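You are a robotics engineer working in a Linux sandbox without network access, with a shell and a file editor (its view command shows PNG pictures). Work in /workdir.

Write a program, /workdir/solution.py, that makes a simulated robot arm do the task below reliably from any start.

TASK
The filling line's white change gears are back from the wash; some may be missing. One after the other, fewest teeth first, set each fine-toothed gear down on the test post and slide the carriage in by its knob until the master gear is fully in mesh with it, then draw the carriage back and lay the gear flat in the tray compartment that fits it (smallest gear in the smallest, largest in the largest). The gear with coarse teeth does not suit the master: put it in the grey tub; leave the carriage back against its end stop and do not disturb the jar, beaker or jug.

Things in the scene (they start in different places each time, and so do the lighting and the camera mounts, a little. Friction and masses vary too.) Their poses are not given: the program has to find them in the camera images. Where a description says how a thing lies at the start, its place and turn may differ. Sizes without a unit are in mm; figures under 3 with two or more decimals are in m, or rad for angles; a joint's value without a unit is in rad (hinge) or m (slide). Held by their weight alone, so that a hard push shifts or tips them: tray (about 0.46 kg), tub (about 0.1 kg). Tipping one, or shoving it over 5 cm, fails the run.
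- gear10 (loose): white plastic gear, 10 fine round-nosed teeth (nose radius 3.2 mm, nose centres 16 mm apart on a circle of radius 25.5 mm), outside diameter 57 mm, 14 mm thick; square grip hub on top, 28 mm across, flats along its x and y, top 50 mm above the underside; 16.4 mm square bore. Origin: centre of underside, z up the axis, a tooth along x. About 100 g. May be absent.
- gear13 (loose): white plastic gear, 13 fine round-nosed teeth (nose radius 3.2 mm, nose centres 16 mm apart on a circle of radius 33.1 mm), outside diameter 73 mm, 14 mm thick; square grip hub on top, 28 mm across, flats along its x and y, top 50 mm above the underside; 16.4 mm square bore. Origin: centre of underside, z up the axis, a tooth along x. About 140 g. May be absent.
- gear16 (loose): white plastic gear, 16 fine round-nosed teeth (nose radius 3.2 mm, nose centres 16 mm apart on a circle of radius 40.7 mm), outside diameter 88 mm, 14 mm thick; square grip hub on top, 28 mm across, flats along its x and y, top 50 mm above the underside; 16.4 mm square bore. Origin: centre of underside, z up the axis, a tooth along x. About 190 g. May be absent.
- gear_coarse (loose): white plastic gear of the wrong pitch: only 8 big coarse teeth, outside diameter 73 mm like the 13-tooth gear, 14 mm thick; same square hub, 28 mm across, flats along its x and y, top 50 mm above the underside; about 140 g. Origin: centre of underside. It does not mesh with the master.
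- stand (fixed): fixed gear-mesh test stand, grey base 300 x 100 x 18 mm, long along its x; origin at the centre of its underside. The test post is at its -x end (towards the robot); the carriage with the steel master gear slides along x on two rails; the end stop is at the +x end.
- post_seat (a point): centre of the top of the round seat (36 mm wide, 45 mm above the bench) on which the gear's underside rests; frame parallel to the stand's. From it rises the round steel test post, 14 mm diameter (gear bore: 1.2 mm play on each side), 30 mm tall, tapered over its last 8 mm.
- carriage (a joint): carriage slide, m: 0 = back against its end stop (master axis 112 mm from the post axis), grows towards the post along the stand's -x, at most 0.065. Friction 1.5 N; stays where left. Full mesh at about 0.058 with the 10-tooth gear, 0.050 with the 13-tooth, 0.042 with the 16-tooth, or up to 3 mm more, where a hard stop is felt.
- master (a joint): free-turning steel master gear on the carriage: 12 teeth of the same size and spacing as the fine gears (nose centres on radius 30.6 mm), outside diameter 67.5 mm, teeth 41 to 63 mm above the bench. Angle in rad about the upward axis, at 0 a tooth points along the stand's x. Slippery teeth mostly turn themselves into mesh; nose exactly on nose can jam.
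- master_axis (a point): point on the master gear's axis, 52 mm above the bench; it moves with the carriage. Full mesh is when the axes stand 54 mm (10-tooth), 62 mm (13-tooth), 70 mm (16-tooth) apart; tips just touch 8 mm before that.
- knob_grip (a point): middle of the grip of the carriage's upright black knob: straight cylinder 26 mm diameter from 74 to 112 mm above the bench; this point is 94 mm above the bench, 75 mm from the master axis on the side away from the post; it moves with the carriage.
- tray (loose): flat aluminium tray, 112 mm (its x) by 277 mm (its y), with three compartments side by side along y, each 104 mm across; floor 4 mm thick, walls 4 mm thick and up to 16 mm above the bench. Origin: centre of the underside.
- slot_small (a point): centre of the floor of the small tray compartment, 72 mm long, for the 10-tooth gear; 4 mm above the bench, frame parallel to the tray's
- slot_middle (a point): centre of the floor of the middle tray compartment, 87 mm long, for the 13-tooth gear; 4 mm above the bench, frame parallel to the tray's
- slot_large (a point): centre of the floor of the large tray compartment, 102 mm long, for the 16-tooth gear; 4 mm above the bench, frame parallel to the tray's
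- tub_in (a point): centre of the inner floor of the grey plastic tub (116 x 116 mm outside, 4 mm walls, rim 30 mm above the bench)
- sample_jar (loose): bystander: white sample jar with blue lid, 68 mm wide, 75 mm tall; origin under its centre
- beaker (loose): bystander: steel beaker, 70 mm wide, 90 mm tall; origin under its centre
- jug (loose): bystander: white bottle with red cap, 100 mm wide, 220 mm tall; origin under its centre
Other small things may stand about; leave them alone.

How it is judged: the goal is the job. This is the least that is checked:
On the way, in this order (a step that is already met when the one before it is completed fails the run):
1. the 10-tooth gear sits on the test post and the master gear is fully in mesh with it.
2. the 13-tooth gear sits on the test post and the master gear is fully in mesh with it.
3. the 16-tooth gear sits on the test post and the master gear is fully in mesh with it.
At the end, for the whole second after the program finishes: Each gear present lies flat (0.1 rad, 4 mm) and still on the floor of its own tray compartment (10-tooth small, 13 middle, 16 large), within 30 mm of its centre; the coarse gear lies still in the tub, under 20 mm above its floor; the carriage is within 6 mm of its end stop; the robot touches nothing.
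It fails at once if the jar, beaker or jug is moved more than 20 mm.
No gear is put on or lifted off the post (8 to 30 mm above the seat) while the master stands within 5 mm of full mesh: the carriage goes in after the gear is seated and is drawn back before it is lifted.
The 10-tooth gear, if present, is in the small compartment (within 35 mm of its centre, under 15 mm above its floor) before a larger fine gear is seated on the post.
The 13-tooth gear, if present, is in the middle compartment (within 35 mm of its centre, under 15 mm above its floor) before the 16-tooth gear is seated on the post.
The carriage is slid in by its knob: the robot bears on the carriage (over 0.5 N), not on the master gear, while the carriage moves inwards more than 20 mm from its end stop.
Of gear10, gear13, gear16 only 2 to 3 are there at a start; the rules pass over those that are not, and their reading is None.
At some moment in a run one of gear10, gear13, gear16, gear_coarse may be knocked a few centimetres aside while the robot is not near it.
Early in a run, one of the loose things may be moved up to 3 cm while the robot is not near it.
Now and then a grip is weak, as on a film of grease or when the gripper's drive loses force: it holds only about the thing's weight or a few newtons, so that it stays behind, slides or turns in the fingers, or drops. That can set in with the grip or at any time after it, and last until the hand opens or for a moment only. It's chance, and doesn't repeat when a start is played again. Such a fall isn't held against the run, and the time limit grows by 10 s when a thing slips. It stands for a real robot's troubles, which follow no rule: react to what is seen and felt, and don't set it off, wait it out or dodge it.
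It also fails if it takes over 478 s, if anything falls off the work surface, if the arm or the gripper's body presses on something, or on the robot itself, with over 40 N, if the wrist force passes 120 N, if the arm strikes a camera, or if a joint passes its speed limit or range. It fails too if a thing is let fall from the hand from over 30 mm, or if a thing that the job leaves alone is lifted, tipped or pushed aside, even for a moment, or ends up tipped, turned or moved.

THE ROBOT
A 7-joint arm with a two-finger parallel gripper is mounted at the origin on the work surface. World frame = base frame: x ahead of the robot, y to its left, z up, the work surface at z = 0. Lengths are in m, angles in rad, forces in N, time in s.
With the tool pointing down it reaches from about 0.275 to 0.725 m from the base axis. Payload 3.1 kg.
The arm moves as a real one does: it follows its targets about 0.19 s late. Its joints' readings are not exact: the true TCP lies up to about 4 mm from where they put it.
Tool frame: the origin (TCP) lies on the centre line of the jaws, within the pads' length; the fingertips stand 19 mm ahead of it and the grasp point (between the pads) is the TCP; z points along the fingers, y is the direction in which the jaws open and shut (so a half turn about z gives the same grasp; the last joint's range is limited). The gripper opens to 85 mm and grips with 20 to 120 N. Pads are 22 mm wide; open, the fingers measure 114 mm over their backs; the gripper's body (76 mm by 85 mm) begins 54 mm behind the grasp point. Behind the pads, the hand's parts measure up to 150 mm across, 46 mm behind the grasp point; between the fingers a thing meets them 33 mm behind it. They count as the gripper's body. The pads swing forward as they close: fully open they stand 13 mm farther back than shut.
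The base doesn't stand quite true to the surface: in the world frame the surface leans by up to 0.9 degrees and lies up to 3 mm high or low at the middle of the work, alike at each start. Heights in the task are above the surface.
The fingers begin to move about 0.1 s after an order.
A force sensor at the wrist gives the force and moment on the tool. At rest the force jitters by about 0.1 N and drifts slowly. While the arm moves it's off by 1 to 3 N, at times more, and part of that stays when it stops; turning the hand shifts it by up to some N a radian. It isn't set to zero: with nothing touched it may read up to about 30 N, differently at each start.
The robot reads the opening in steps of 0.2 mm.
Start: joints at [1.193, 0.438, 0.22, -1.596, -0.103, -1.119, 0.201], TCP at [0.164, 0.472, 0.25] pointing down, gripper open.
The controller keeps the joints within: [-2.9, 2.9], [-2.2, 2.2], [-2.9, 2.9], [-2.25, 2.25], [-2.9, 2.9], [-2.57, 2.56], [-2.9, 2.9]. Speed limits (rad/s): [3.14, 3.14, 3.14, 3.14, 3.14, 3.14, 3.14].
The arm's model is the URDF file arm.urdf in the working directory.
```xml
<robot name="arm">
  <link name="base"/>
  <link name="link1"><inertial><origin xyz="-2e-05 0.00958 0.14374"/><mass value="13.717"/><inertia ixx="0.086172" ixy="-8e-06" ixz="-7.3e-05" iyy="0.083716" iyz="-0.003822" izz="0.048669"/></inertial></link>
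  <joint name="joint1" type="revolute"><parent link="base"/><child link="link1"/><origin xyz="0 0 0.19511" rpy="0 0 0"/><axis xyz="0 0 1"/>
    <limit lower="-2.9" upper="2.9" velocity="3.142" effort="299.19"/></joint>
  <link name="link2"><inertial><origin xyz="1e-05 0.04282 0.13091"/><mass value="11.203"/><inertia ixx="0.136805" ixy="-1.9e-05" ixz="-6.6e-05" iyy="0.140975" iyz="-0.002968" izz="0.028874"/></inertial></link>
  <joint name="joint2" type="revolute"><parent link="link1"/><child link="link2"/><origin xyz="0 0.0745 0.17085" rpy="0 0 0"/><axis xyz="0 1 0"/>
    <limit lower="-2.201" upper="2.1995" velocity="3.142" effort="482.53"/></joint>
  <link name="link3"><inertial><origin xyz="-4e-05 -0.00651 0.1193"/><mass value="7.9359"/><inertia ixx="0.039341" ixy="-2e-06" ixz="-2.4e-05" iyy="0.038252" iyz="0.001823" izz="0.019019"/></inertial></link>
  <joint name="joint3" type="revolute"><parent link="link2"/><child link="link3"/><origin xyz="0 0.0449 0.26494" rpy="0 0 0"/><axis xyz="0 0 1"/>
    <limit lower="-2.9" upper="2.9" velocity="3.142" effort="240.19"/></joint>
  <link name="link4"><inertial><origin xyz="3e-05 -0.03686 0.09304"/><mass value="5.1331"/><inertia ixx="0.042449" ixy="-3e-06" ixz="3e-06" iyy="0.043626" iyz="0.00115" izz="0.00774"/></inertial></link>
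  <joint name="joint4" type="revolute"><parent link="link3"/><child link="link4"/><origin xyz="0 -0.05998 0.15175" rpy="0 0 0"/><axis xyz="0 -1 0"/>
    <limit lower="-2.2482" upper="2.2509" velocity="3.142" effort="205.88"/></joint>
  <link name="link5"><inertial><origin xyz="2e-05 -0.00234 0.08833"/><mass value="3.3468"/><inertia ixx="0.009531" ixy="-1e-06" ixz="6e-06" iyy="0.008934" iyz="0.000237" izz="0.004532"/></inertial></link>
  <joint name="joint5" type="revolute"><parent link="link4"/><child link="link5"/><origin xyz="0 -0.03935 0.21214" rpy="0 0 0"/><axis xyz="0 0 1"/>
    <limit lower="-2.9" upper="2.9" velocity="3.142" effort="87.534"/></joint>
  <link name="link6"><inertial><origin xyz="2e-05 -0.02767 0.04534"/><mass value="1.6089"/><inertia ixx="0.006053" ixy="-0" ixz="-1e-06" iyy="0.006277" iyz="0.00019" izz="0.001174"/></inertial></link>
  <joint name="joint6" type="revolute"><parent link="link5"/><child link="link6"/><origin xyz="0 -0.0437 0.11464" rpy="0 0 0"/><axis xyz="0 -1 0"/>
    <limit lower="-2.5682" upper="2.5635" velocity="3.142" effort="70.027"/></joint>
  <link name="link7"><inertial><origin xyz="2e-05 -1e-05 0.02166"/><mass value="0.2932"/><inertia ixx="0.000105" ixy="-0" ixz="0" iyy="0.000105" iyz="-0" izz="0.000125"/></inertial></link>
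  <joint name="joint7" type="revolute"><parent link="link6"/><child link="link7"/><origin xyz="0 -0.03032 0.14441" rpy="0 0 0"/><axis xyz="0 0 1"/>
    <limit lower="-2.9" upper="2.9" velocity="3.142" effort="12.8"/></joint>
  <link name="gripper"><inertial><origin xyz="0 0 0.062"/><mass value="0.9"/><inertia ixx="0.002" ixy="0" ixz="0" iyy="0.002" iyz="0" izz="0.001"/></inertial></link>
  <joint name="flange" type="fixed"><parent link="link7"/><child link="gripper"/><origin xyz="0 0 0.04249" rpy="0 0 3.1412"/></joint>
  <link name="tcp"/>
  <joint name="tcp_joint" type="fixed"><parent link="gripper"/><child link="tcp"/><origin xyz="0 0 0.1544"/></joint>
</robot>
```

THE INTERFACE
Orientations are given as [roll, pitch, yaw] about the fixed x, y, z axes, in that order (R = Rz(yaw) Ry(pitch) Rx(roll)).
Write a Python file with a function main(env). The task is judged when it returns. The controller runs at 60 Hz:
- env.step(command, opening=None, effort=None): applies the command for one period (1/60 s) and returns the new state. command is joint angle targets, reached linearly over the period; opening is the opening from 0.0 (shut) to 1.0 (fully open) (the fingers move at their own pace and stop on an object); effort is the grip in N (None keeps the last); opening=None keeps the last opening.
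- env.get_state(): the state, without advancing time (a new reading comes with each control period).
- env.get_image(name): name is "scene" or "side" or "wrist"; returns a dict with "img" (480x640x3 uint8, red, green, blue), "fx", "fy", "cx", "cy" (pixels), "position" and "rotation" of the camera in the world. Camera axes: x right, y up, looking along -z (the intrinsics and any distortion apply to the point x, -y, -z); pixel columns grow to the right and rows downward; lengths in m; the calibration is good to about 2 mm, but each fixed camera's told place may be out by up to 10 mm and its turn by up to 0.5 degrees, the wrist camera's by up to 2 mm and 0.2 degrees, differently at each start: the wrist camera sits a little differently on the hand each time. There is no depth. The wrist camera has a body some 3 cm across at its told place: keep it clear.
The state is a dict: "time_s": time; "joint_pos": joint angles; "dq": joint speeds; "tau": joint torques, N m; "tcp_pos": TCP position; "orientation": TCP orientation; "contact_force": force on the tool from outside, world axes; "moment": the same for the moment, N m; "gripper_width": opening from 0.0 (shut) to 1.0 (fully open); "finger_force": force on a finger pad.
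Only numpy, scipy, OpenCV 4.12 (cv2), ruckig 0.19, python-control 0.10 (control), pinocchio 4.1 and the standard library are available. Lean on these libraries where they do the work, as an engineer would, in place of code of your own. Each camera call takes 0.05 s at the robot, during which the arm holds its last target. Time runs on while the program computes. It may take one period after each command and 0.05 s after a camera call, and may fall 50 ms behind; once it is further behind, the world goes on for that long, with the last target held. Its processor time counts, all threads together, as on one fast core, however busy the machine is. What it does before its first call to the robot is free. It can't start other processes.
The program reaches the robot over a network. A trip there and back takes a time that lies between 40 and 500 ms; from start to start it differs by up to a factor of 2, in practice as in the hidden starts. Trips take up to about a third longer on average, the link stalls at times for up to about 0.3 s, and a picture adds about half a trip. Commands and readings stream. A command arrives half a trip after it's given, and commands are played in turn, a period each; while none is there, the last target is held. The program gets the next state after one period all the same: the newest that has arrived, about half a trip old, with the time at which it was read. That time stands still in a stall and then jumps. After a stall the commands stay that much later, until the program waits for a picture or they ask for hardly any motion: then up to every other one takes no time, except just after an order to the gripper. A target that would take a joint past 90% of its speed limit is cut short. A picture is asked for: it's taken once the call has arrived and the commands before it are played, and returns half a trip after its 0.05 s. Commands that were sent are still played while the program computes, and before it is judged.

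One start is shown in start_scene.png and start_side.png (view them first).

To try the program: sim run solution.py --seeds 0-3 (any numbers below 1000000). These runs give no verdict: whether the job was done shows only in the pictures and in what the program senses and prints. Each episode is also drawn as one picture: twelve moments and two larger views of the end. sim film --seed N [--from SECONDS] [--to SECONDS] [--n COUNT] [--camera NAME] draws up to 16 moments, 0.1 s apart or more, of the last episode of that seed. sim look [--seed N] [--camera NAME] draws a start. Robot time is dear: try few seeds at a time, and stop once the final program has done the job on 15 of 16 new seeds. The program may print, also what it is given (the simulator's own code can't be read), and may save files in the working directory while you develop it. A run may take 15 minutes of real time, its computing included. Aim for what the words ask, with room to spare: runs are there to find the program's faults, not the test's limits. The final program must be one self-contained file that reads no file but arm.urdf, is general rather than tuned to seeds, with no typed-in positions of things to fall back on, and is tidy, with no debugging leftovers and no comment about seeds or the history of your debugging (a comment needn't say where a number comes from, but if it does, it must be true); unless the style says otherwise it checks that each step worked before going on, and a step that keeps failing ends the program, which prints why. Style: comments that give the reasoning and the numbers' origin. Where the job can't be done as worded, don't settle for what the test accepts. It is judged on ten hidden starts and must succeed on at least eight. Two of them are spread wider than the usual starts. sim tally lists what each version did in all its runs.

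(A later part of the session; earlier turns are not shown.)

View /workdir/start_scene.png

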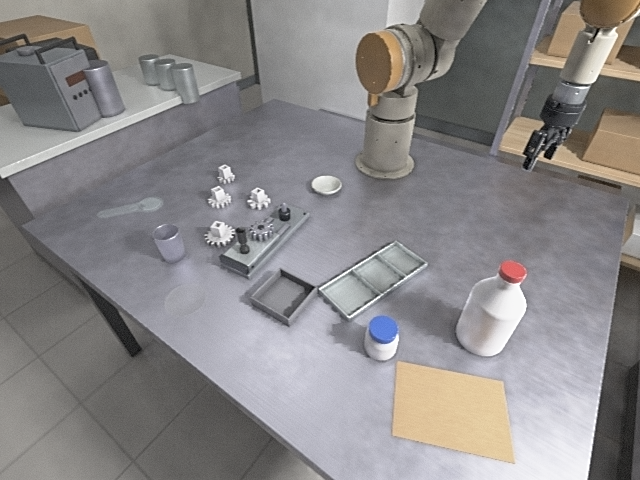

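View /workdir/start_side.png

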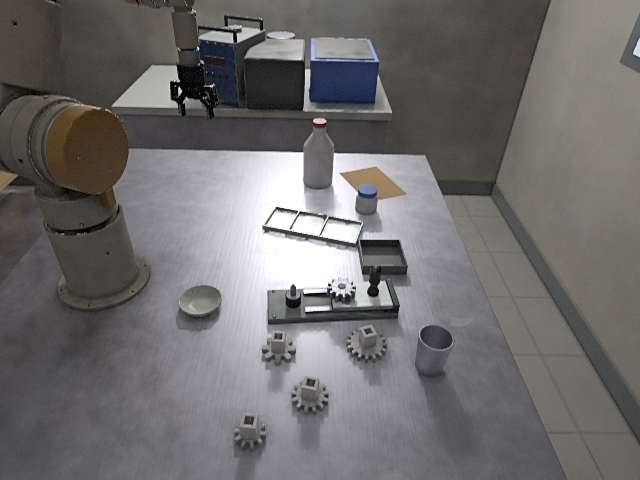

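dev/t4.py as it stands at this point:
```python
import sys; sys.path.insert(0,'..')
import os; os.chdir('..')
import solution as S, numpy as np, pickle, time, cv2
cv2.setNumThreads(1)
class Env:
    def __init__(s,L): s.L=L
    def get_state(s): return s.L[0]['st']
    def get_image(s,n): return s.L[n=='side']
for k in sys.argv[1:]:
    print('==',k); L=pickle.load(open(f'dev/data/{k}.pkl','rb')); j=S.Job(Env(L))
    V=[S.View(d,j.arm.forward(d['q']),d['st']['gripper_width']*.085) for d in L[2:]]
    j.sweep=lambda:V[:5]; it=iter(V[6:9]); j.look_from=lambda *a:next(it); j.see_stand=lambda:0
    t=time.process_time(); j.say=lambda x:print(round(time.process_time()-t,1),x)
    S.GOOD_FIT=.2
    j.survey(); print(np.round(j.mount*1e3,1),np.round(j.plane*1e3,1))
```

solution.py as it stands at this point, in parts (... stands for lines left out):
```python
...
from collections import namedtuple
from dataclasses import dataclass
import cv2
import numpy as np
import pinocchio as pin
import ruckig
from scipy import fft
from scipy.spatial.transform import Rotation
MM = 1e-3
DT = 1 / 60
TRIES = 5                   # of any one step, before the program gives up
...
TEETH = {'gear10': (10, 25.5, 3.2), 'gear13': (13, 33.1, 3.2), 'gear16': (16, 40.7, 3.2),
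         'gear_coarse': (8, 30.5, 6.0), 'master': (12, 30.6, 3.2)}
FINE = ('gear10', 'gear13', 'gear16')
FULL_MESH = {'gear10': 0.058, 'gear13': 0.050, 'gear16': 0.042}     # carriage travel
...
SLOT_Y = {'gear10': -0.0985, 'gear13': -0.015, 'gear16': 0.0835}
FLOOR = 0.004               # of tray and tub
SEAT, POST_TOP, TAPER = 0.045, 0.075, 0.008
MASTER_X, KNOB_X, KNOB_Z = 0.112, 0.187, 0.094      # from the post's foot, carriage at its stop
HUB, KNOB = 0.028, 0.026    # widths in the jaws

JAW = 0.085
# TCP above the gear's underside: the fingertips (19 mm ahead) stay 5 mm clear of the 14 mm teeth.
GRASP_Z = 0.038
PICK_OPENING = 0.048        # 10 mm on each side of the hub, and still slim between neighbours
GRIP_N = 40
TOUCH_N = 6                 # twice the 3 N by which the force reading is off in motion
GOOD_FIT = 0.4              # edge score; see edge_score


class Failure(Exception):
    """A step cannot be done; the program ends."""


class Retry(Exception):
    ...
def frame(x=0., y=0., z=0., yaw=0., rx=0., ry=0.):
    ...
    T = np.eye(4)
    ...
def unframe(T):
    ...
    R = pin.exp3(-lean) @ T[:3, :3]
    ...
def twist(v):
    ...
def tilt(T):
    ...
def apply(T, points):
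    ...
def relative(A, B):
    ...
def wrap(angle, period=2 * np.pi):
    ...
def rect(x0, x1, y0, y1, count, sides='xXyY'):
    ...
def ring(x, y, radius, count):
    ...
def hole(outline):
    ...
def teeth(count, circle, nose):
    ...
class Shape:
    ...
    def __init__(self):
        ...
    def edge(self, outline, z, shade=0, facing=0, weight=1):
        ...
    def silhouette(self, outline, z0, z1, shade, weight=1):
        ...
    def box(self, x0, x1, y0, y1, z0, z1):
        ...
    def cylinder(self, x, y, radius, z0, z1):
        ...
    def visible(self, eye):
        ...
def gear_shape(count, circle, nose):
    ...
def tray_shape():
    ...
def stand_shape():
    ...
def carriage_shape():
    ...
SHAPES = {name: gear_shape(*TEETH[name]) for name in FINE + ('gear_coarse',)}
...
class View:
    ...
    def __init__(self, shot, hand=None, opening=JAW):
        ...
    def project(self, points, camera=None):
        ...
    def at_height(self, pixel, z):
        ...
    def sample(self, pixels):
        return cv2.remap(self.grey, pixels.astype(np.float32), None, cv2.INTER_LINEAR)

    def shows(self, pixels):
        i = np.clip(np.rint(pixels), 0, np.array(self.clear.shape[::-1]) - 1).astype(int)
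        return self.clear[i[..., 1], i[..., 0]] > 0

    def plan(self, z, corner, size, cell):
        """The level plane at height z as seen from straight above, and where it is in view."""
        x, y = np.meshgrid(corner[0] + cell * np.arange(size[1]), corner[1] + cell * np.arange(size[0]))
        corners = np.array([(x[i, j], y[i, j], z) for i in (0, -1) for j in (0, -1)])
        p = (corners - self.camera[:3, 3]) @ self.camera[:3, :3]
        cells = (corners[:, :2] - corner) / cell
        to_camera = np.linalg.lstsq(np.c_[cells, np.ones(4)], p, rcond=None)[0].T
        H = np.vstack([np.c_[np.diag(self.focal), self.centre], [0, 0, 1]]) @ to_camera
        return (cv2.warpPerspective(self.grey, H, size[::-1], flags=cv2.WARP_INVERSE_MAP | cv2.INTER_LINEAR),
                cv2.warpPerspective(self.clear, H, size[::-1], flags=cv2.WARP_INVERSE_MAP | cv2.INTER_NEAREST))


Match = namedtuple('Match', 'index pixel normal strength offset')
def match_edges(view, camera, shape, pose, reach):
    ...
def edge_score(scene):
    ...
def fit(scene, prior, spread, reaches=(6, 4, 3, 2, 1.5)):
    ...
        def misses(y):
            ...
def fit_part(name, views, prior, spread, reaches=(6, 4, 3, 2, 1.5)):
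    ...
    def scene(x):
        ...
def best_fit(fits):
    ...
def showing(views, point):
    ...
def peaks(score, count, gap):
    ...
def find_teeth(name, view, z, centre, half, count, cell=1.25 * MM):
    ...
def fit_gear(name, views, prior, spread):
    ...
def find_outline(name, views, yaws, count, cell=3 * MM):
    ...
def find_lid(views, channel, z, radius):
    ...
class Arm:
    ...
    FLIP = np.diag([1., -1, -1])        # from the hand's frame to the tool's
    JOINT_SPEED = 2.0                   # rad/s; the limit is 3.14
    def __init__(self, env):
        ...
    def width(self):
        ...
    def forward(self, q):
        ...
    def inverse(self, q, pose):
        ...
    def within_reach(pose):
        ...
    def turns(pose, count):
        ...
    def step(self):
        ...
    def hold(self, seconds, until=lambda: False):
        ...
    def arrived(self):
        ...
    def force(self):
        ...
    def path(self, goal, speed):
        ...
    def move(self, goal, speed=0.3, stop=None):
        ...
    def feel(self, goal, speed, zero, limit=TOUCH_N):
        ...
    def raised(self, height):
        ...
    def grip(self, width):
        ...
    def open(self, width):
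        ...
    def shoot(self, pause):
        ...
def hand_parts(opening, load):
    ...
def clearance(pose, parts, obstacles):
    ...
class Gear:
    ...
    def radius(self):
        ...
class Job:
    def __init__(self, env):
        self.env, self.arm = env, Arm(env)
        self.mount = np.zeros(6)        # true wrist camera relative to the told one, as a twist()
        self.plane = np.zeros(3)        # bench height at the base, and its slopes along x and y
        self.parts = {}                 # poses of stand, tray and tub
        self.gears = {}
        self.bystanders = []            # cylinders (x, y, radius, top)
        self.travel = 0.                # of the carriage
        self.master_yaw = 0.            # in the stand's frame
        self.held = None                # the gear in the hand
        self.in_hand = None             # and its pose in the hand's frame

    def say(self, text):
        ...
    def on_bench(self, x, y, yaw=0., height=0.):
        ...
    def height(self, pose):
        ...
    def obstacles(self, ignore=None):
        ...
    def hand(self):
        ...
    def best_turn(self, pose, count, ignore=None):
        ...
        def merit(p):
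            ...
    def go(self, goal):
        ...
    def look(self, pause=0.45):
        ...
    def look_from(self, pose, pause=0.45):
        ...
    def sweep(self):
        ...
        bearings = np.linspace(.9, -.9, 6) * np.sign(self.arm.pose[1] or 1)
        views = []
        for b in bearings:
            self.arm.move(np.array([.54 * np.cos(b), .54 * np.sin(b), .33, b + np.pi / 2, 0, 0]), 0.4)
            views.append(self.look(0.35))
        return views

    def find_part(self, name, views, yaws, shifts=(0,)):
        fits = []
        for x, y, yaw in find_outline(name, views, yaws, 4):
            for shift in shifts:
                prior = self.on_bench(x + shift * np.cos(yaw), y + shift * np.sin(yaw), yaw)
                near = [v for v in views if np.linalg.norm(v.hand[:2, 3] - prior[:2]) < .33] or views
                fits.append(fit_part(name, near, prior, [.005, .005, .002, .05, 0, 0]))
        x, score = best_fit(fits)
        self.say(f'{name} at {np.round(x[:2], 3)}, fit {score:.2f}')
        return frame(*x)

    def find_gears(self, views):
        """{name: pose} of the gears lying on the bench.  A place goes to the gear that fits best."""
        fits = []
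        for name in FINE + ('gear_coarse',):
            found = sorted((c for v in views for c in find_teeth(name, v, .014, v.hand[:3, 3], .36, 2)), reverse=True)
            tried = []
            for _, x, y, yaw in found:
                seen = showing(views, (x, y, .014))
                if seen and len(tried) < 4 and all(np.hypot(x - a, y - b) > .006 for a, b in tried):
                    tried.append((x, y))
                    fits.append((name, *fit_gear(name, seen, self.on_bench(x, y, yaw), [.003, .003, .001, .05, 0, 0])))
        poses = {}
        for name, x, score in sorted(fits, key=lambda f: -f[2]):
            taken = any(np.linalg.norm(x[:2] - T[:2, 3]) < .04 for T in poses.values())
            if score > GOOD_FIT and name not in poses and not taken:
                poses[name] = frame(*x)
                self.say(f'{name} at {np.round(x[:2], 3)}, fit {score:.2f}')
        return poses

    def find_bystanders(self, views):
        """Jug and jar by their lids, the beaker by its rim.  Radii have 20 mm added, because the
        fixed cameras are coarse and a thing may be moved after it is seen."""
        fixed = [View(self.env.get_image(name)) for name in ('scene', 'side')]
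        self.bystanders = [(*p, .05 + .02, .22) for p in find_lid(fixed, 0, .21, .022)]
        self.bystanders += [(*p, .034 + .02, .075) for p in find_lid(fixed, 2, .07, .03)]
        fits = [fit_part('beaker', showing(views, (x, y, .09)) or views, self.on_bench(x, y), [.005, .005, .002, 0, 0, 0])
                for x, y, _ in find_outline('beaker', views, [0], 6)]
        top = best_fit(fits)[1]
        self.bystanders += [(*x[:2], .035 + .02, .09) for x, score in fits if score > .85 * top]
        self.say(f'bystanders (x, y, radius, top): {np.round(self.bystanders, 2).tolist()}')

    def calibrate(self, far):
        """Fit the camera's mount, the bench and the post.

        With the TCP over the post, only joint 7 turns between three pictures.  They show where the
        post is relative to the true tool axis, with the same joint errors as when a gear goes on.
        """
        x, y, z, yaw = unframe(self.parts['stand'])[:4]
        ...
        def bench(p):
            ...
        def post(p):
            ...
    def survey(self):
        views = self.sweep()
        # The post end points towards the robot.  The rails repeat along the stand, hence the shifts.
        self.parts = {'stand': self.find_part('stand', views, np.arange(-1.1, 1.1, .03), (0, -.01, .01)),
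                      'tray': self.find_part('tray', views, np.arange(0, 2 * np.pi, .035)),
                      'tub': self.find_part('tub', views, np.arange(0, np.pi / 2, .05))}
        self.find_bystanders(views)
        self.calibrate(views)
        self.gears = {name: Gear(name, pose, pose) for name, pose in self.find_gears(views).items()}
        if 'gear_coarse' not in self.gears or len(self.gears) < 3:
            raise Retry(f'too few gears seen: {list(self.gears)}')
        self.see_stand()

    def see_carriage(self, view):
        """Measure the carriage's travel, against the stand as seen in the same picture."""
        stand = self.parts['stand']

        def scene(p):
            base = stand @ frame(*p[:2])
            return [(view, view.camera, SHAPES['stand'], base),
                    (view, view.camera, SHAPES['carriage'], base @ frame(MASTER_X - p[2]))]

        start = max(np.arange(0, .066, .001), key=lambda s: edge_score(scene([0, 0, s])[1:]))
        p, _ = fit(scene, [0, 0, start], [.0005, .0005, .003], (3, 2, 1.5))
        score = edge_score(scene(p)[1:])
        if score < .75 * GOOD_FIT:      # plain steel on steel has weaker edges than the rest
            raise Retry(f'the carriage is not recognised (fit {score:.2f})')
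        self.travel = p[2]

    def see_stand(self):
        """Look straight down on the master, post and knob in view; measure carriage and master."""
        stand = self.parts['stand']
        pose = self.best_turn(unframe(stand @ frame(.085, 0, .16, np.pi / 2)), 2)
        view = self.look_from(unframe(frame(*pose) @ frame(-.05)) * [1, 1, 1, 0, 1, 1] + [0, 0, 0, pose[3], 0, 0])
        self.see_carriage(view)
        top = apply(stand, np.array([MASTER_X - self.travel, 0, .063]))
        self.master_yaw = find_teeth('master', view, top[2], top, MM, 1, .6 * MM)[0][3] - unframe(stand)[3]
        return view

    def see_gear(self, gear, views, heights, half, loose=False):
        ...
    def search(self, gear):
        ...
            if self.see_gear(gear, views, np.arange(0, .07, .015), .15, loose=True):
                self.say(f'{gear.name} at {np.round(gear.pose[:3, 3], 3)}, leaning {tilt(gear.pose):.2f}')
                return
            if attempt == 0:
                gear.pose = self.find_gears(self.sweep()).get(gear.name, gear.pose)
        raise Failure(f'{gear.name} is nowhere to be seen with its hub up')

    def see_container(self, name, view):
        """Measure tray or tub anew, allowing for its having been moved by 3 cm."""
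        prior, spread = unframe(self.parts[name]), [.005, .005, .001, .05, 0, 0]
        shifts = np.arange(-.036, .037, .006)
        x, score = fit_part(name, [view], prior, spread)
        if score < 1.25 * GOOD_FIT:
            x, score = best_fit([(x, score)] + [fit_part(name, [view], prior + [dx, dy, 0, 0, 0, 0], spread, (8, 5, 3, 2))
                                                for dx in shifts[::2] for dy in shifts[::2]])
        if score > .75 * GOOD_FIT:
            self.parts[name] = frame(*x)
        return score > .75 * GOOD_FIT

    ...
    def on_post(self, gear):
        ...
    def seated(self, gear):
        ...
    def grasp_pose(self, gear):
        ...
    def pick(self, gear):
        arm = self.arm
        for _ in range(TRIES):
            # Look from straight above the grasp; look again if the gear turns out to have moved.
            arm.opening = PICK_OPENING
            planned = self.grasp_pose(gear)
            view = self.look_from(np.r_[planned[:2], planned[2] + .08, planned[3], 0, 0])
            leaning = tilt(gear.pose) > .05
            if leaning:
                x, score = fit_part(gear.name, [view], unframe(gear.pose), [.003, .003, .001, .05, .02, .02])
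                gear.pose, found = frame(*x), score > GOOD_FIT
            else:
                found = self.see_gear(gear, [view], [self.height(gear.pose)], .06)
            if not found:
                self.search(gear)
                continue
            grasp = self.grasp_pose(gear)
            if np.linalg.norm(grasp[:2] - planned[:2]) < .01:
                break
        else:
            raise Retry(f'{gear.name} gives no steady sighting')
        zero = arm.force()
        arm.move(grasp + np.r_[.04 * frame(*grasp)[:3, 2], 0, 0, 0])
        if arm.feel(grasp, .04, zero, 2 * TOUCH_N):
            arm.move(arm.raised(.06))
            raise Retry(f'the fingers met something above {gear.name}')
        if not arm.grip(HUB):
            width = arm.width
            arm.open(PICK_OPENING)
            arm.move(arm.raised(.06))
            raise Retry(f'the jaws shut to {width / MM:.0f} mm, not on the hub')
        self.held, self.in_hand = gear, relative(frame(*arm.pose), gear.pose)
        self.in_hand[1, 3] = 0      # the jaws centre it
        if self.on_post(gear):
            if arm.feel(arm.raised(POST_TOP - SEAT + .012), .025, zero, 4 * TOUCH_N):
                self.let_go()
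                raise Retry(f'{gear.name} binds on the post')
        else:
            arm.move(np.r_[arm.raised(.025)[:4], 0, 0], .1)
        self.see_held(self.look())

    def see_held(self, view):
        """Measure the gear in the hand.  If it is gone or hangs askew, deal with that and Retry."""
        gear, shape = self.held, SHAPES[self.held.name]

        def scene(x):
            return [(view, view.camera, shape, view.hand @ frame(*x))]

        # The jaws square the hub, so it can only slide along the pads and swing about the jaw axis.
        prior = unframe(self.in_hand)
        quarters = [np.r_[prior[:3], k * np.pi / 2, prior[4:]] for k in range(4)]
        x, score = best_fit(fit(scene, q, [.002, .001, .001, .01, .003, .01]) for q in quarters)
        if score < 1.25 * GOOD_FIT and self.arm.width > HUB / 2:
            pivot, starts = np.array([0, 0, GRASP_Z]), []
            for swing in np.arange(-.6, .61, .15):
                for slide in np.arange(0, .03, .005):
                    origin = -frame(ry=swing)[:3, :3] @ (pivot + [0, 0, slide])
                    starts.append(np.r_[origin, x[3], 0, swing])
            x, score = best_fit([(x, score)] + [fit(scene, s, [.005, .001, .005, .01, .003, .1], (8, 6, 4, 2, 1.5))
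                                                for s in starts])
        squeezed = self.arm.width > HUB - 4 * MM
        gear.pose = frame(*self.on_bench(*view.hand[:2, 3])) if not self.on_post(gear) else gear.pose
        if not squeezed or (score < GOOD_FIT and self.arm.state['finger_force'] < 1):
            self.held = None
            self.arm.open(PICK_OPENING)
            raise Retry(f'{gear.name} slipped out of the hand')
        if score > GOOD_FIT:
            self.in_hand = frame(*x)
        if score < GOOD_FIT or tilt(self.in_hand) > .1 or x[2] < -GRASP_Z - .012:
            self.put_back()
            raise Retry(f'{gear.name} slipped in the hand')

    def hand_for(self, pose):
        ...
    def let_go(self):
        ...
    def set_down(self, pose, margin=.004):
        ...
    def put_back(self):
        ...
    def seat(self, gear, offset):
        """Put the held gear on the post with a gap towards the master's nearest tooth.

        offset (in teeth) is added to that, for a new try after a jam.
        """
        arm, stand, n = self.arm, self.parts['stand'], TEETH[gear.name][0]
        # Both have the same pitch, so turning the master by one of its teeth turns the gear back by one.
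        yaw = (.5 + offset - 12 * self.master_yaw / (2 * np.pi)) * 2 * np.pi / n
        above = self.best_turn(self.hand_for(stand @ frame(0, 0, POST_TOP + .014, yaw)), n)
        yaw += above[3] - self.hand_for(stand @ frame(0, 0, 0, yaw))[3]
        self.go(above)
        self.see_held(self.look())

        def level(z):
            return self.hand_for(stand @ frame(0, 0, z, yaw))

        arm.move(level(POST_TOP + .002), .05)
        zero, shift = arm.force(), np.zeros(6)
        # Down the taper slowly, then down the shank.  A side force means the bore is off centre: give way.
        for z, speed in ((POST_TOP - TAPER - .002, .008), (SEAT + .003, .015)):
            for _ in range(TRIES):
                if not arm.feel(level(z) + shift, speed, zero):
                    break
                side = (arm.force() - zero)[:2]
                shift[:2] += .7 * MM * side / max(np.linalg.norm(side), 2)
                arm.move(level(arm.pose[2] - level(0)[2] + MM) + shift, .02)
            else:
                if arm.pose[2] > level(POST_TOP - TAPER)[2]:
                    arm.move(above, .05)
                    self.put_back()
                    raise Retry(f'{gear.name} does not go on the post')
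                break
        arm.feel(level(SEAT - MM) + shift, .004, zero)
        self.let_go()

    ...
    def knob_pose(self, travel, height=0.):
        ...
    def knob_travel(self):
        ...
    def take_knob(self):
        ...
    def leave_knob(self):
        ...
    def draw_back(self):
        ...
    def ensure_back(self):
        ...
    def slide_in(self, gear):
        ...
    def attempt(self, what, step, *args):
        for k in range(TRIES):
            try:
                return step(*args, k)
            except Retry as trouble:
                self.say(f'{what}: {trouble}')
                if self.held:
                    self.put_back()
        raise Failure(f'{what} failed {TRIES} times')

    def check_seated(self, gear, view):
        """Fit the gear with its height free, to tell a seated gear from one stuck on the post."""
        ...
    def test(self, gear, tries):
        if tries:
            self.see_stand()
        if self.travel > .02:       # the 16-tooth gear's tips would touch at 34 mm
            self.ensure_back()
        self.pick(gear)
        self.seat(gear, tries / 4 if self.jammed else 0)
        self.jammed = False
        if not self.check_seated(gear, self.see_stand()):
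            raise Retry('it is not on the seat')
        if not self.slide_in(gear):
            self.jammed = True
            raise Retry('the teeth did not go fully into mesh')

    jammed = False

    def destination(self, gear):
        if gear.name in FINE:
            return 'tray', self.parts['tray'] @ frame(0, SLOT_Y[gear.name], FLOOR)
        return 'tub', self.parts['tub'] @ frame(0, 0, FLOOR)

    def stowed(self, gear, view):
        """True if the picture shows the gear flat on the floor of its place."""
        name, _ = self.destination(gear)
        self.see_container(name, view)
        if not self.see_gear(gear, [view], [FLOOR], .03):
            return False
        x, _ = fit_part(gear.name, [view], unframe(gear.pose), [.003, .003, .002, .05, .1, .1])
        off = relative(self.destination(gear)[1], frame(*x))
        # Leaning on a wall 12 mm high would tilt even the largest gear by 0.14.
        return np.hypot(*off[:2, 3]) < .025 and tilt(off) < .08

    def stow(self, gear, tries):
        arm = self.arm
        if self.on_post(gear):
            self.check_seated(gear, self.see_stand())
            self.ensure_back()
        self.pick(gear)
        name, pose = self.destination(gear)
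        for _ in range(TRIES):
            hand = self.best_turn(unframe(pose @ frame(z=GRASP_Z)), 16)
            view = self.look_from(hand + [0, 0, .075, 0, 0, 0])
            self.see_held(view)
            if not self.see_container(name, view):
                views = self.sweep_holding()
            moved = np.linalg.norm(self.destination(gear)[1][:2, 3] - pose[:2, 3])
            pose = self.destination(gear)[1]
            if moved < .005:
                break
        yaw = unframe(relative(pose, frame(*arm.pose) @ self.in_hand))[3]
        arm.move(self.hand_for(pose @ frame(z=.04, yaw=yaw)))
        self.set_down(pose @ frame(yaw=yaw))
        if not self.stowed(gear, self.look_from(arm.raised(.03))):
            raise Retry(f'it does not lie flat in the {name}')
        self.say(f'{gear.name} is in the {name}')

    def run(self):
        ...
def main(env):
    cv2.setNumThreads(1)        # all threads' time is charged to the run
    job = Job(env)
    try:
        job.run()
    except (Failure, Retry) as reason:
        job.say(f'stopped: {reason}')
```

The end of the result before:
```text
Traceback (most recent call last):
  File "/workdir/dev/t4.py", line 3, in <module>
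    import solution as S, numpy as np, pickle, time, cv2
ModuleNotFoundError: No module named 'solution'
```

```bash
cd /workdir/dev; sed -i "s#sys.path.insert(0,'..')#sys.path.insert(0,'/workdir')#" t4.py; OMP_NUM_THREADS=1 python t4.py b0 b1 b2 b3 b4 a6
```

```text
== b0
1.7 stand at [ 0.455 -0.132], fit 0.52
2.8 tray at [0.475 0.434], fit 0.60
3.1 tub at [0.641 0.287], fit 0.60
3.3 bystanders (x, y, radius, top): [[0.47, 0.59, 0.07, 0.22], [0.49, 0.59, 0.07, 0.22], [0.69, 0.48, 0.05, 0.08], [0.61, 0.66, 0.06, 0.09]]
3.5 post at [ 0.4558 -0.1291 -0.0019], fit 0.59
6.3 gear16 at [ 0.338 -0.284], fit 0.67
6.3 gear_coarse at [ 0.58  -0.311], fit 0.67
6.3 gear13 at [ 0.475 -0.271], fit 0.63
[-0.8 -0.6  0.   5.7  1.4  5.6] [ 3.3 -8.4  6.7]
== b1
2.1 stand at [ 0.526 -0.075], fit 0.53
3.1 tray at [0.485 0.419], fit 0.63
3.4 tub at [0.459 0.425], fit 0.57
3.5 bystanders (x, y, radius, top): [[0.5, 0.58, 0.07, 0.22], [0.5, 0.58, 0.07, 0.22], [0.74, 0.36, 0.05, 0.08], [0.74, 0.34, 0.05, 0.08], [0.61, 0.65, 0.06, 0.09]]
3.8 post at [ 0.528  -0.0719 -0.0021], fit 0.59
6.4 gear10 at [ 0.469 -0.325], fit 0.69
6.4 gear_coarse at [ 0.617 -0.179], fit 0.66
6.4 gear13 at [ 0.536 -0.416], fit 0.66
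[ 1.1 -0.2 -0.1  6.5  1.2  3.4] [ 1.9 -5.8  1.8]
== b2
2.0 stand at [ 0.454 -0.021], fit 0.56
3.0 tray at [0.422 0.348], fit 0.69
3.3 tub at [0.492 0.304], fit 0.53
3.5 bystanders (x, y, radius, top): [[0.52, 0.54, 0.07, 0.22], [0.68, 0.37, 0.05, 0.08], [0.66, 0.58, 0.06, 0.09]]
3.8 post at [ 0.4528 -0.0164 -0.0024], fit 0.65
6.2 gear13 at [ 0.378 -0.327], fit 0.69
6.2 gear_coarse at [ 0.566 -0.261], fit 0.67
6.2 gear10 at [ 0.534 -0.357], fit 0.66
6.2 gear16 at [ 0.668 -0.191], fit 0.65
[-0.3 -1.9 -0.4  3.6 -1.1 -0.2] [  2.8 -11.1   5.4]
== b3
2.0 stand at [ 0.476 -0.039], fit 0.62
3.0 tray at [0.569 0.337], fit 0.67
3.4 tub at [0.673 0.13 ], fit 0.56
3.6 bystanders (x, y, radius, top): [[0.45, 0.56, 0.07, 0.22], [0.73, 0.39, 0.05, 0.08], [0.75, -0.23, 0.06, 0.09], [0.55, 0.61, 0.06, 0.09]]
3.8 post at [ 0.4772 -0.0367 -0.0013], fit 0.63
6.4 gear16 at [ 0.414 -0.353], fit 0.77
6.4 gear10 at [ 0.536 -0.288], fit 0.74
6.4 gear_coarse at [ 0.409 -0.191], fit 0.64
6.4 gear13 at [ 0.583 -0.02 ], fit 0.24
[ 0.3  0.4  0.2  5.6 -0.3  2.9] [ 1.3 -4.2  5.2]
== b4
1.5 stand at [0.498 0.005], fit 0.53
2.2 tray at [0.44  0.338], fit 0.66
2.4 tub at [0.661 0.191], fit 0.53
2.5 bystanders (x, y, radius, top): [[0.5, 0.53, 0.07, 0.22], [0.71, 0.32, 0.05, 0.08], [0.65, 0.56, 0.06, 0.09]]
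2.8 post at [ 0.4972  0.0072 -0.0036], fit 0.61
5.2 gear13 at [ 0.409 -0.412], fit 0.76
5.2 gear16 at [ 0.566 -0.143], fit 0.75
5.2 gear_coarse at [ 0.435 -0.282], fit 0.72
5.2 gear10 at [ 0.526 -0.252], fit 0.72
[ 0.3  1.3  0.3  8.4 -0.8  3.6] [-0.2 -5.6  6.1]
== a6
2.0 stand at [ 0.462 -0.085], fit 0.47
3.0 tray at [0.516 0.246], fit 0.68
3.3 tub at [0.679 0.085], fit 0.48
3.5 bystanders (x, y, radius, top): [[0.46, 0.57, 0.07, 0.22], [0.47, 0.6, 0.07, 0.22], [0.75, 0.3, 0.05, 0.08], [0.75, 0.3, 0.05, 0.08], [0.76, -0.21, 0.06, 0.09]]
3.8 post at [ 0.4621 -0.083  -0.0015], fit 0.56
6.8 gear13 at [ 0.513 -0.489], fit 0.68
6.8 gear16 at [ 0.602 -0.268], fit 0.64
6.8 gear10 at [ 0.501 -0.33 ], fit 0.62
6.8 gear_coarse at [ 0.424 -0.216], fit 0.62
[ 0.5 -0.  -0.2  4.5 -4.3  3.7] [ 0.8 -1.5  5.5]
```

```bash
cd /workdir; python - <<'E'
s=open('solution.py').read()
def rep(a,b):
    global s
    assert s.count(a)==1,a
    s=s.replace(a,b)
def between(a,b,new):
    global s
    i=s.index(a); j=s.index(b,i); s=s[:i]+new+s[j:]
between("    def find_part(self","    def find_bystanders",'''    def find_part(self, name, views, yaws, shifts=(0,)):
        """Add the stand, tray or tub to the known parts."""
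        fits = []
        for x, y, yaw in find_outline(name, views, yaws, 10):
            # The tray's compartments look much like the tub.
            if 'tray' in self.parts:
                if np.all(np.abs(relative(self.parts['tray'], frame(x, y))[:2, 3]) < [.09, .17]):
                    continue
            if len(fits) < 4 * len(shifts):
                near = [v for v in views if np.linalg.norm(v.hand[:2, 3] - [x, y]) < .33] or views
                fits += [fit_part(name, near, self.on_bench(x + d * np.cos(yaw), y + d * np.sin(yaw), yaw),
                                  [.005, .005, .002, .05, 0, 0]) for d in shifts]
        x, score = best_fit(fits)
        if score < WEAK_FIT:
            raise Retry(f'the {name} is not recognised (fit {score:.2f})')
        self.parts[name] = frame(*x)
        self.say(f'{name} at {np.round(x[:2], 3)}, fit {score:.2f}')

    def find_gears(self, views):
        """{name: pose} of the gears lying on the bench.

        One gear's teeth also answer faintly to another's pattern, so the gear that fits best claims
        its place first, and the others are then looked for among the remaining candidates.
        """
        left = {name: sorted((c for v in views for c in find_teeth(name, v, .014, v.hand[:3, 3], .36, 6)),
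                             reverse=True) for name in FINE + ('gear_coarse',)}
        poses, fitted = {}, {}
        while any(left.values()):
            for name, candidates in left.items():
                for c in candidates[:5]:
                    if (name, c) not in fitted:
                        _, x, y, yaw = c
                        fitted[name, c] = fit_gear(name, showing(views, (x, y, .014)) or views,
                                                   self.on_bench(x, y, yaw), [.003, .003, .001, .05, 0, 0])
            x, score, name = best_fit((*fitted[name, c], name) for name in left for c in left[name][:5])
            if score < GOOD_FIT:
                break
            poses[name] = frame(*x)
            self.say(f'{name} at {np.round(x[:2], 3)}, fit {score:.2f}')
            left = {other: [c for c in left[other] if np.linalg.norm(x[:2] - c[1:3]) > .045]
                    for other in left if other != name}
        return poses

''')
between("        fits = [fit_part('beaker'","        self.say(f'bystanders",'''        fits = []
        for x, y, _ in find_outline('beaker', views, [0], 8):
            seen = showing(views, (x, y, .09))
            if seen and not any(view.coloured((x, y, .09)) for view in seen):       # lids are round too
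                fits.append(fit_part('beaker', seen, self.on_bench(x, y), [.005, .005, .002, 0, 0, 0]))
        # Keeping clear of a false beaker costs little, so close runners-up count as well.
        top = max((score for _, score in fits), default=0)
        self.bystanders += [(*x[:2], .035 + .02, .09) for x, score in fits if score > .85 * top]
''')
rep('''    def plan(self, z''','''    def coloured(self, point):
        column, row = np.rint(self.project(np.array(point))).astype(int)
        return self.rgb[row, column].min() < .7 * self.rgb[row, column].max()

    def hide(self, points):
        """Leave out the part of the picture that something with these corners covers."""
        hull = cv2.convexHull(np.int32(self.project(points)))
        cv2.fillConvexPoly(self.clear, hull, 0)
        cv2.polylines(self.clear, [hull], True, 0, 9)

    def plan(self, z''')
between("        self.parts = {'stand': self.find_part","        self.find_bystanders(views)",'''        self.parts = {}
        self.find_part('stand', views, np.arange(-1.1, 1.1, .03), (0, -.01, .01))
        self.find_part('tray', views, np.arange(0, 2 * np.pi, .035))
        self.find_part('tub', views, np.arange(0, np.pi / 2, .05))
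''')
rep("GOOD_FIT = 0.4              # edge score; see edge_score","GOOD_FIT, WEAK_FIT = 0.4, 0.3       # edge scores")
s=s.replace(".75 * GOOD_FIT","WEAK_FIT")
rep('''        view = self.look_from(unframe(frame(*pose) @ frame(-.05)) * [1, 1, 1, 0, 1, 1] + [0, 0, 0, pose[3], 0, 0])
''','''        pose[:2] -= .05 * frame(*pose)[:2, 0]       # the camera sits 80 mm ahead of the TCP
        view = self.look_from(pose)
''')
between("        prior, spread = unframe(self.parts[name])","        if score > WEAK_FIT:\n            self.parts",'''        prior, spread = unframe(self.parts[name]), [.005, .005, .001, .05, 0, 0]
        shifts = np.arange(-.03, .031, .01)
        x, score = best_fit(fit_part(name, [view], prior + [dx, dy, 0, 0, 0, 0], spread, (8, 5, 3, 2))
                            for dx in shifts for dy in shifts)
''')
rep('''            self.put_back()
            raise Retry(f'{gear.name} slipped in the hand')
''','''            self.put_back()
            raise Retry(f'{gear.name} slipped in the hand')
        view.hide(apply(view.hand @ self.in_hand, shape.points))
''')
between("        for _ in range(TRIES):\n            hand = self.best_turn","        yaw = unframe(relative(pose, frame(*arm.pose)",'''        for k in range(TRIES):
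            hand = self.best_turn(unframe(pose @ frame(z=GRASP_Z)), 16)
            view = self.look_from(hand + [0, 0, .09 + .03 * k, 0, 0, 0])
            self.see_held(view)
            if self.see_container(name, view):
                before, pose = pose, self.destination(gear)[1]
                if np.linalg.norm(pose[:2, 3] - before[:2, 3]) < .01:
                    break
        else:
            raise Retry(f'the {name} is not recognised')
''')
rep("    jammed = False\n\n    def dest","    def dest")
rep("        self.held = None                # the","        self.jams = 0                   # of the gear under test\n        self.held = None                # the")
rep("self.seat(gear, tries / 4 if self.jammed else 0)\n        self.jammed = False","self.seat(gear, self.jams / 4)")
rep("            self.jammed = True\n            raise Retry('the teeth did not go fully into mesh')\n","            self.jams += 1\n            raise Retry('the teeth did not go fully into mesh')\n        self.jams = 0\n")
open('solution.py','w').write(s)
E
cat > dev/hook.py <<'E'

# ---------------- development hooks
import pickle, sys, time, traceback
LOG = dict(states=[], views=[], say=[])
def _wrap():
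    st = Arm.step
    def step(self):
        st(self); s = self.state
        LOG['states'].append((s['time_s'], *self.pose, *s['tcp_pos'], *s['contact_force'], self.width, s['finger_force'], self.opening))
    Arm.step = step
    vi = View.__init__
    def init(self, shot, hand=None, opening=JAW):
        vi(self, shot, hand, opening); self.n = len(LOG['views'])
        LOG['views'].append(dict(shot=shot, hand=hand, opening=opening, t=LOG['states'][-1][0] if LOG['states'] else 0, who=[f.name for f in traceback.extract_stack()[-7:-1]]))
    View.__init__ = init
    sy = Job.say
    def say(self, t):
        sy(self, t); LOG['say'].append((self.arm.state['time_s'], t))
    Job.say = say
    def after(name, f):
        o = getattr(Job, name)
        def g(self, *a, **k):
            r = None
            try:
                r = o(self, *a, **k); return r
            finally:
                loc = f(self, r, *a)
                if loc: self.say('    . ' + name + ' ' + loc)
        setattr(Job, name, g)
    R = lambda v, k=1e3: str(np.round(np.array(v) * k, 1).tolist())
    def sc(j, v, n, T): return ' sc %.2f v%d' % (edge_score([(v, v.camera, SHAPES[n], T)]), v.n)
    o = Job.see_held
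    def see_held(self, v):
        b = unframe(self.in_hand); g = self.held; keep = v.clear.copy()
        try: o(self, v)
        finally:
            c = v.clear; v.clear = keep
            self.say('    . held ' + R(b[[0, 1, 2, 4, 5]]) + R(unframe(self.in_hand)[[0, 1, 2, 4, 5]]) + sc(self, v, g.name, v.hand @ self.in_hand) + ' w %.1f' % (self.arm.width * 1e3)); v.clear = c
    Job.see_held = see_held
    after('calibrate', lambda j, r, *a: R(j.mount) + R(j.plane) + R(unframe(j.parts['stand'])))
    after('see_carriage', lambda j, r, v: R(j.travel) + sc(j, v, 'carriage', j.parts['stand'] @ frame(MASTER_X - j.travel)))
    after('see_gear', lambda j, r, g, vs, *a: f'{g.name} {r} ' + R(unframe(relative(j.parts['stand'], g.pose) if j.on_post(g) else g.pose)) + sc(j, vs[0], g.name, g.pose))
    after('see_container', lambda j, r, n, v: n + R(unframe(j.parts[n])[:4]) + sc(j, v, n, j.parts[n]))
    after('draw_back', lambda j, r: R(j.travel))
    fe = Arm.feel
    def feel(self, goal, speed, zero, limit=TOUCH_N):
        n = len(LOG['states']); r = fe(self, goal, speed, zero, limit)
        F = np.array(LOG['states'][n:])[:, 10:13] - zero
        if r or np.abs(F).max() > 4: print('%6.1f s      . feel' % self.state['time_s'], sys._getframe(1).f_code.co_name, r, 'short %.1f' % (np.linalg.norm(goal[:3] - self.pose[:3]) * 1e3), np.round(F[np.argmax(np.linalg.norm(F, axis=1))], 1))
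        return r
    Arm.feel = feel
_wrap()
def main(env):
    cv2.setNumThreads(1)
    job = Job(env)
    try:
        job.run()
    except (Failure, Retry) as reason:
        job.say(f'stopped: {reason}')
    finally:
        LOG['job'] = dict(mount=job.mount, plane=job.plane, parts=job.parts)
        k = [v for v in LOG['views'] if v['hand'] is None]
        name = 'r%.0f' % (k[0]['shot']['position'][0] * 1e5) if k else 'r0'
        pickle.dump(LOG, open(f'dev/data/{name}.pkl', 'wb')); print('log', name)
E
cat > dev/go.sh <<'E'
cd /workdir; cat solution.py dev/hook.py $2 > dev/run.py; sim run dev/run.py --seeds $1
E
cd dev; OMP_NUM_THREADS=1 python t4.py b0 b1 b2 b3 b4 a6
```

```text
== b0
2.1 stand at [ 0.455 -0.132], fit 0.52
3.0 tray at [0.475 0.434], fit 0.60
3.3 tub at [0.641 0.287], fit 0.60
3.5 bystanders (x, y, radius, top): [[0.47, 0.59, 0.07, 0.22], [0.49, 0.59, 0.07, 0.22], [0.69, 0.48, 0.05, 0.08], [0.74, -0.25, 0.06, 0.09], [0.37, 0.47, 0.06, 0.09], [0.36, 0.45, 0.06, 0.09], [0.37, 0.48, 0.06, 0.09]]
3.7 post at [ 0.4558 -0.1291 -0.0019], fit 0.59
6.6 gear16 at [ 0.338 -0.284], fit 0.67
6.7 gear_coarse at [ 0.58  -0.311], fit 0.67
6.7 gear10 at [ 0.535 -0.468], fit 0.66
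6.7 gear13 at [ 0.475 -0.271], fit 0.63
[-0.8 -0.6  0.   5.7  1.4  5.6] [ 3.3 -8.4  6.7]
== b1
1.9 stand at [ 0.526 -0.075], fit 0.53
2.8 tray at [0.485 0.419], fit 0.63
3.0 tub at [0.646 0.096], fit 0.50
3.2 bystanders (x, y, radius, top): [[0.5, 0.58, 0.07, 0.22], [0.5, 0.58, 0.07, 0.22], [0.74, 0.36, 0.05, 0.08], [0.74, 0.34, 0.05, 0.08], [0.75, -0.24, 0.06, 0.09]]
3.4 post at [ 0.528  -0.0719 -0.0021], fit 0.59
5.9 gear10 at [ 0.469 -0.325], fit 0.70
6.1 gear_coarse at [ 0.617 -0.179], fit 0.66
6.1 gear13 at [ 0.536 -0.416], fit 0.66
[ 1.1 -0.2 -0.1  6.5  1.1  3.6] [ 1.6 -5.2  2.1]
== b2
2.2 stand at [ 0.454 -0.021], fit 0.56
3.2 tray at [0.422 0.348], fit 0.69
3.5 tub at [0.589 0.198], fit 0.51
3.7 bystanders (x, y, radius, top): [[0.52, 0.54, 0.07, 0.22], [0.68, 0.37, 0.05, 0.08], [0.77, -0.22, 0.06, 0.09], [0.33, 0.41, 0.06, 0.09]]
3.9 post at [ 0.4527 -0.0163 -0.0024], fit 0.64
6.6 gear10 at [ 0.535 -0.357], fit 0.70
6.6 gear_coarse at [ 0.566 -0.26 ], fit 0.70
6.6 gear16 at [ 0.668 -0.19 ], fit 0.69
6.8 gear13 at [ 0.379 -0.327], fit 0.69
[-0.7 -1.2 -0.4  6.  -0.2  0.2] [ 2.2 -7.3  6.5]
== b3
2.2 stand at [ 0.476 -0.039], fit 0.62
3.0 tray at [0.569 0.337], fit 0.67
3.3 tub at [0.673 0.13 ], fit 0.56
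3.4 bystanders (x, y, radius, top): [[0.45, 0.56, 0.07, 0.22], [0.73, 0.39, 0.05, 0.08], [0.75, -0.23, 0.06, 0.09]]
3.7 post at [ 0.4772 -0.0367 -0.0013], fit 0.63
6.4 gear16 at [ 0.414 -0.353], fit 0.77
6.7 gear10 at [ 0.536 -0.288], fit 0.74
6.8 gear_coarse at [ 0.409 -0.191], fit 0.64
6.8 gear13 at [ 0.583 -0.02 ], fit 0.24
[ 0.3  0.4  0.2  5.6 -0.3  2.9] [ 1.3 -4.2  5.2]
== b4
2.0 stand at [0.498 0.005], fit 0.53
2.9 tray at [0.44  0.338], fit 0.66
3.2 tub at [0.661 0.191], fit 0.53
3.4 bystanders (x, y, radius, top): [[0.5, 0.53, 0.07, 0.22], [0.71, 0.32, 0.05, 0.08], [0.74, -0.25, 0.06, 0.09], [0.35, 0.41, 0.06, 0.09]]
3.7 post at [ 0.4972  0.0072 -0.0036], fit 0.61
6.3 gear13 at [ 0.409 -0.412], fit 0.76
6.5 gear16 at [ 0.566 -0.143], fit 0.75
6.6 gear_coarse at [ 0.435 -0.282], fit 0.72
6.6 gear10 at [ 0.526 -0.252], fit 0.72
[ 0.3  1.3  0.3  8.4 -0.8  3.6] [-0.2 -5.6  6.1]
== a6
2.0 stand at [ 0.462 -0.085], fit 0.47
3.0 tray at [0.516 0.246], fit 0.68
3.4 tub at [0.679 0.085], fit 0.48
3.6 bystanders (x, y, radius, top): [[0.46, 0.57, 0.07, 0.22], [0.47, 0.6, 0.07, 0.22], [0.75, 0.3, 0.05, 0.08], [0.75, 0.3, 0.05, 0.08], [0.47, 0.52, 0.06, 0.09], [0.33, -0.1, 0.06, 0.09]]
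3.9 post at [ 0.4621 -0.083  -0.0015], fit 0.56
7.3 gear13 at [ 0.513 -0.489], fit 0.68
7.5 gear16 at [ 0.602 -0.268], fit 0.64
7.7 gear10 at [ 0.501 -0.33 ], fit 0.63
7.7 gear_coarse at [ 0.424 -0.216], fit 0.62
[ 0.5 -0.  -0.2  4.5 -4.3  3.7] [ 0.8 -1.5  5.5]
```

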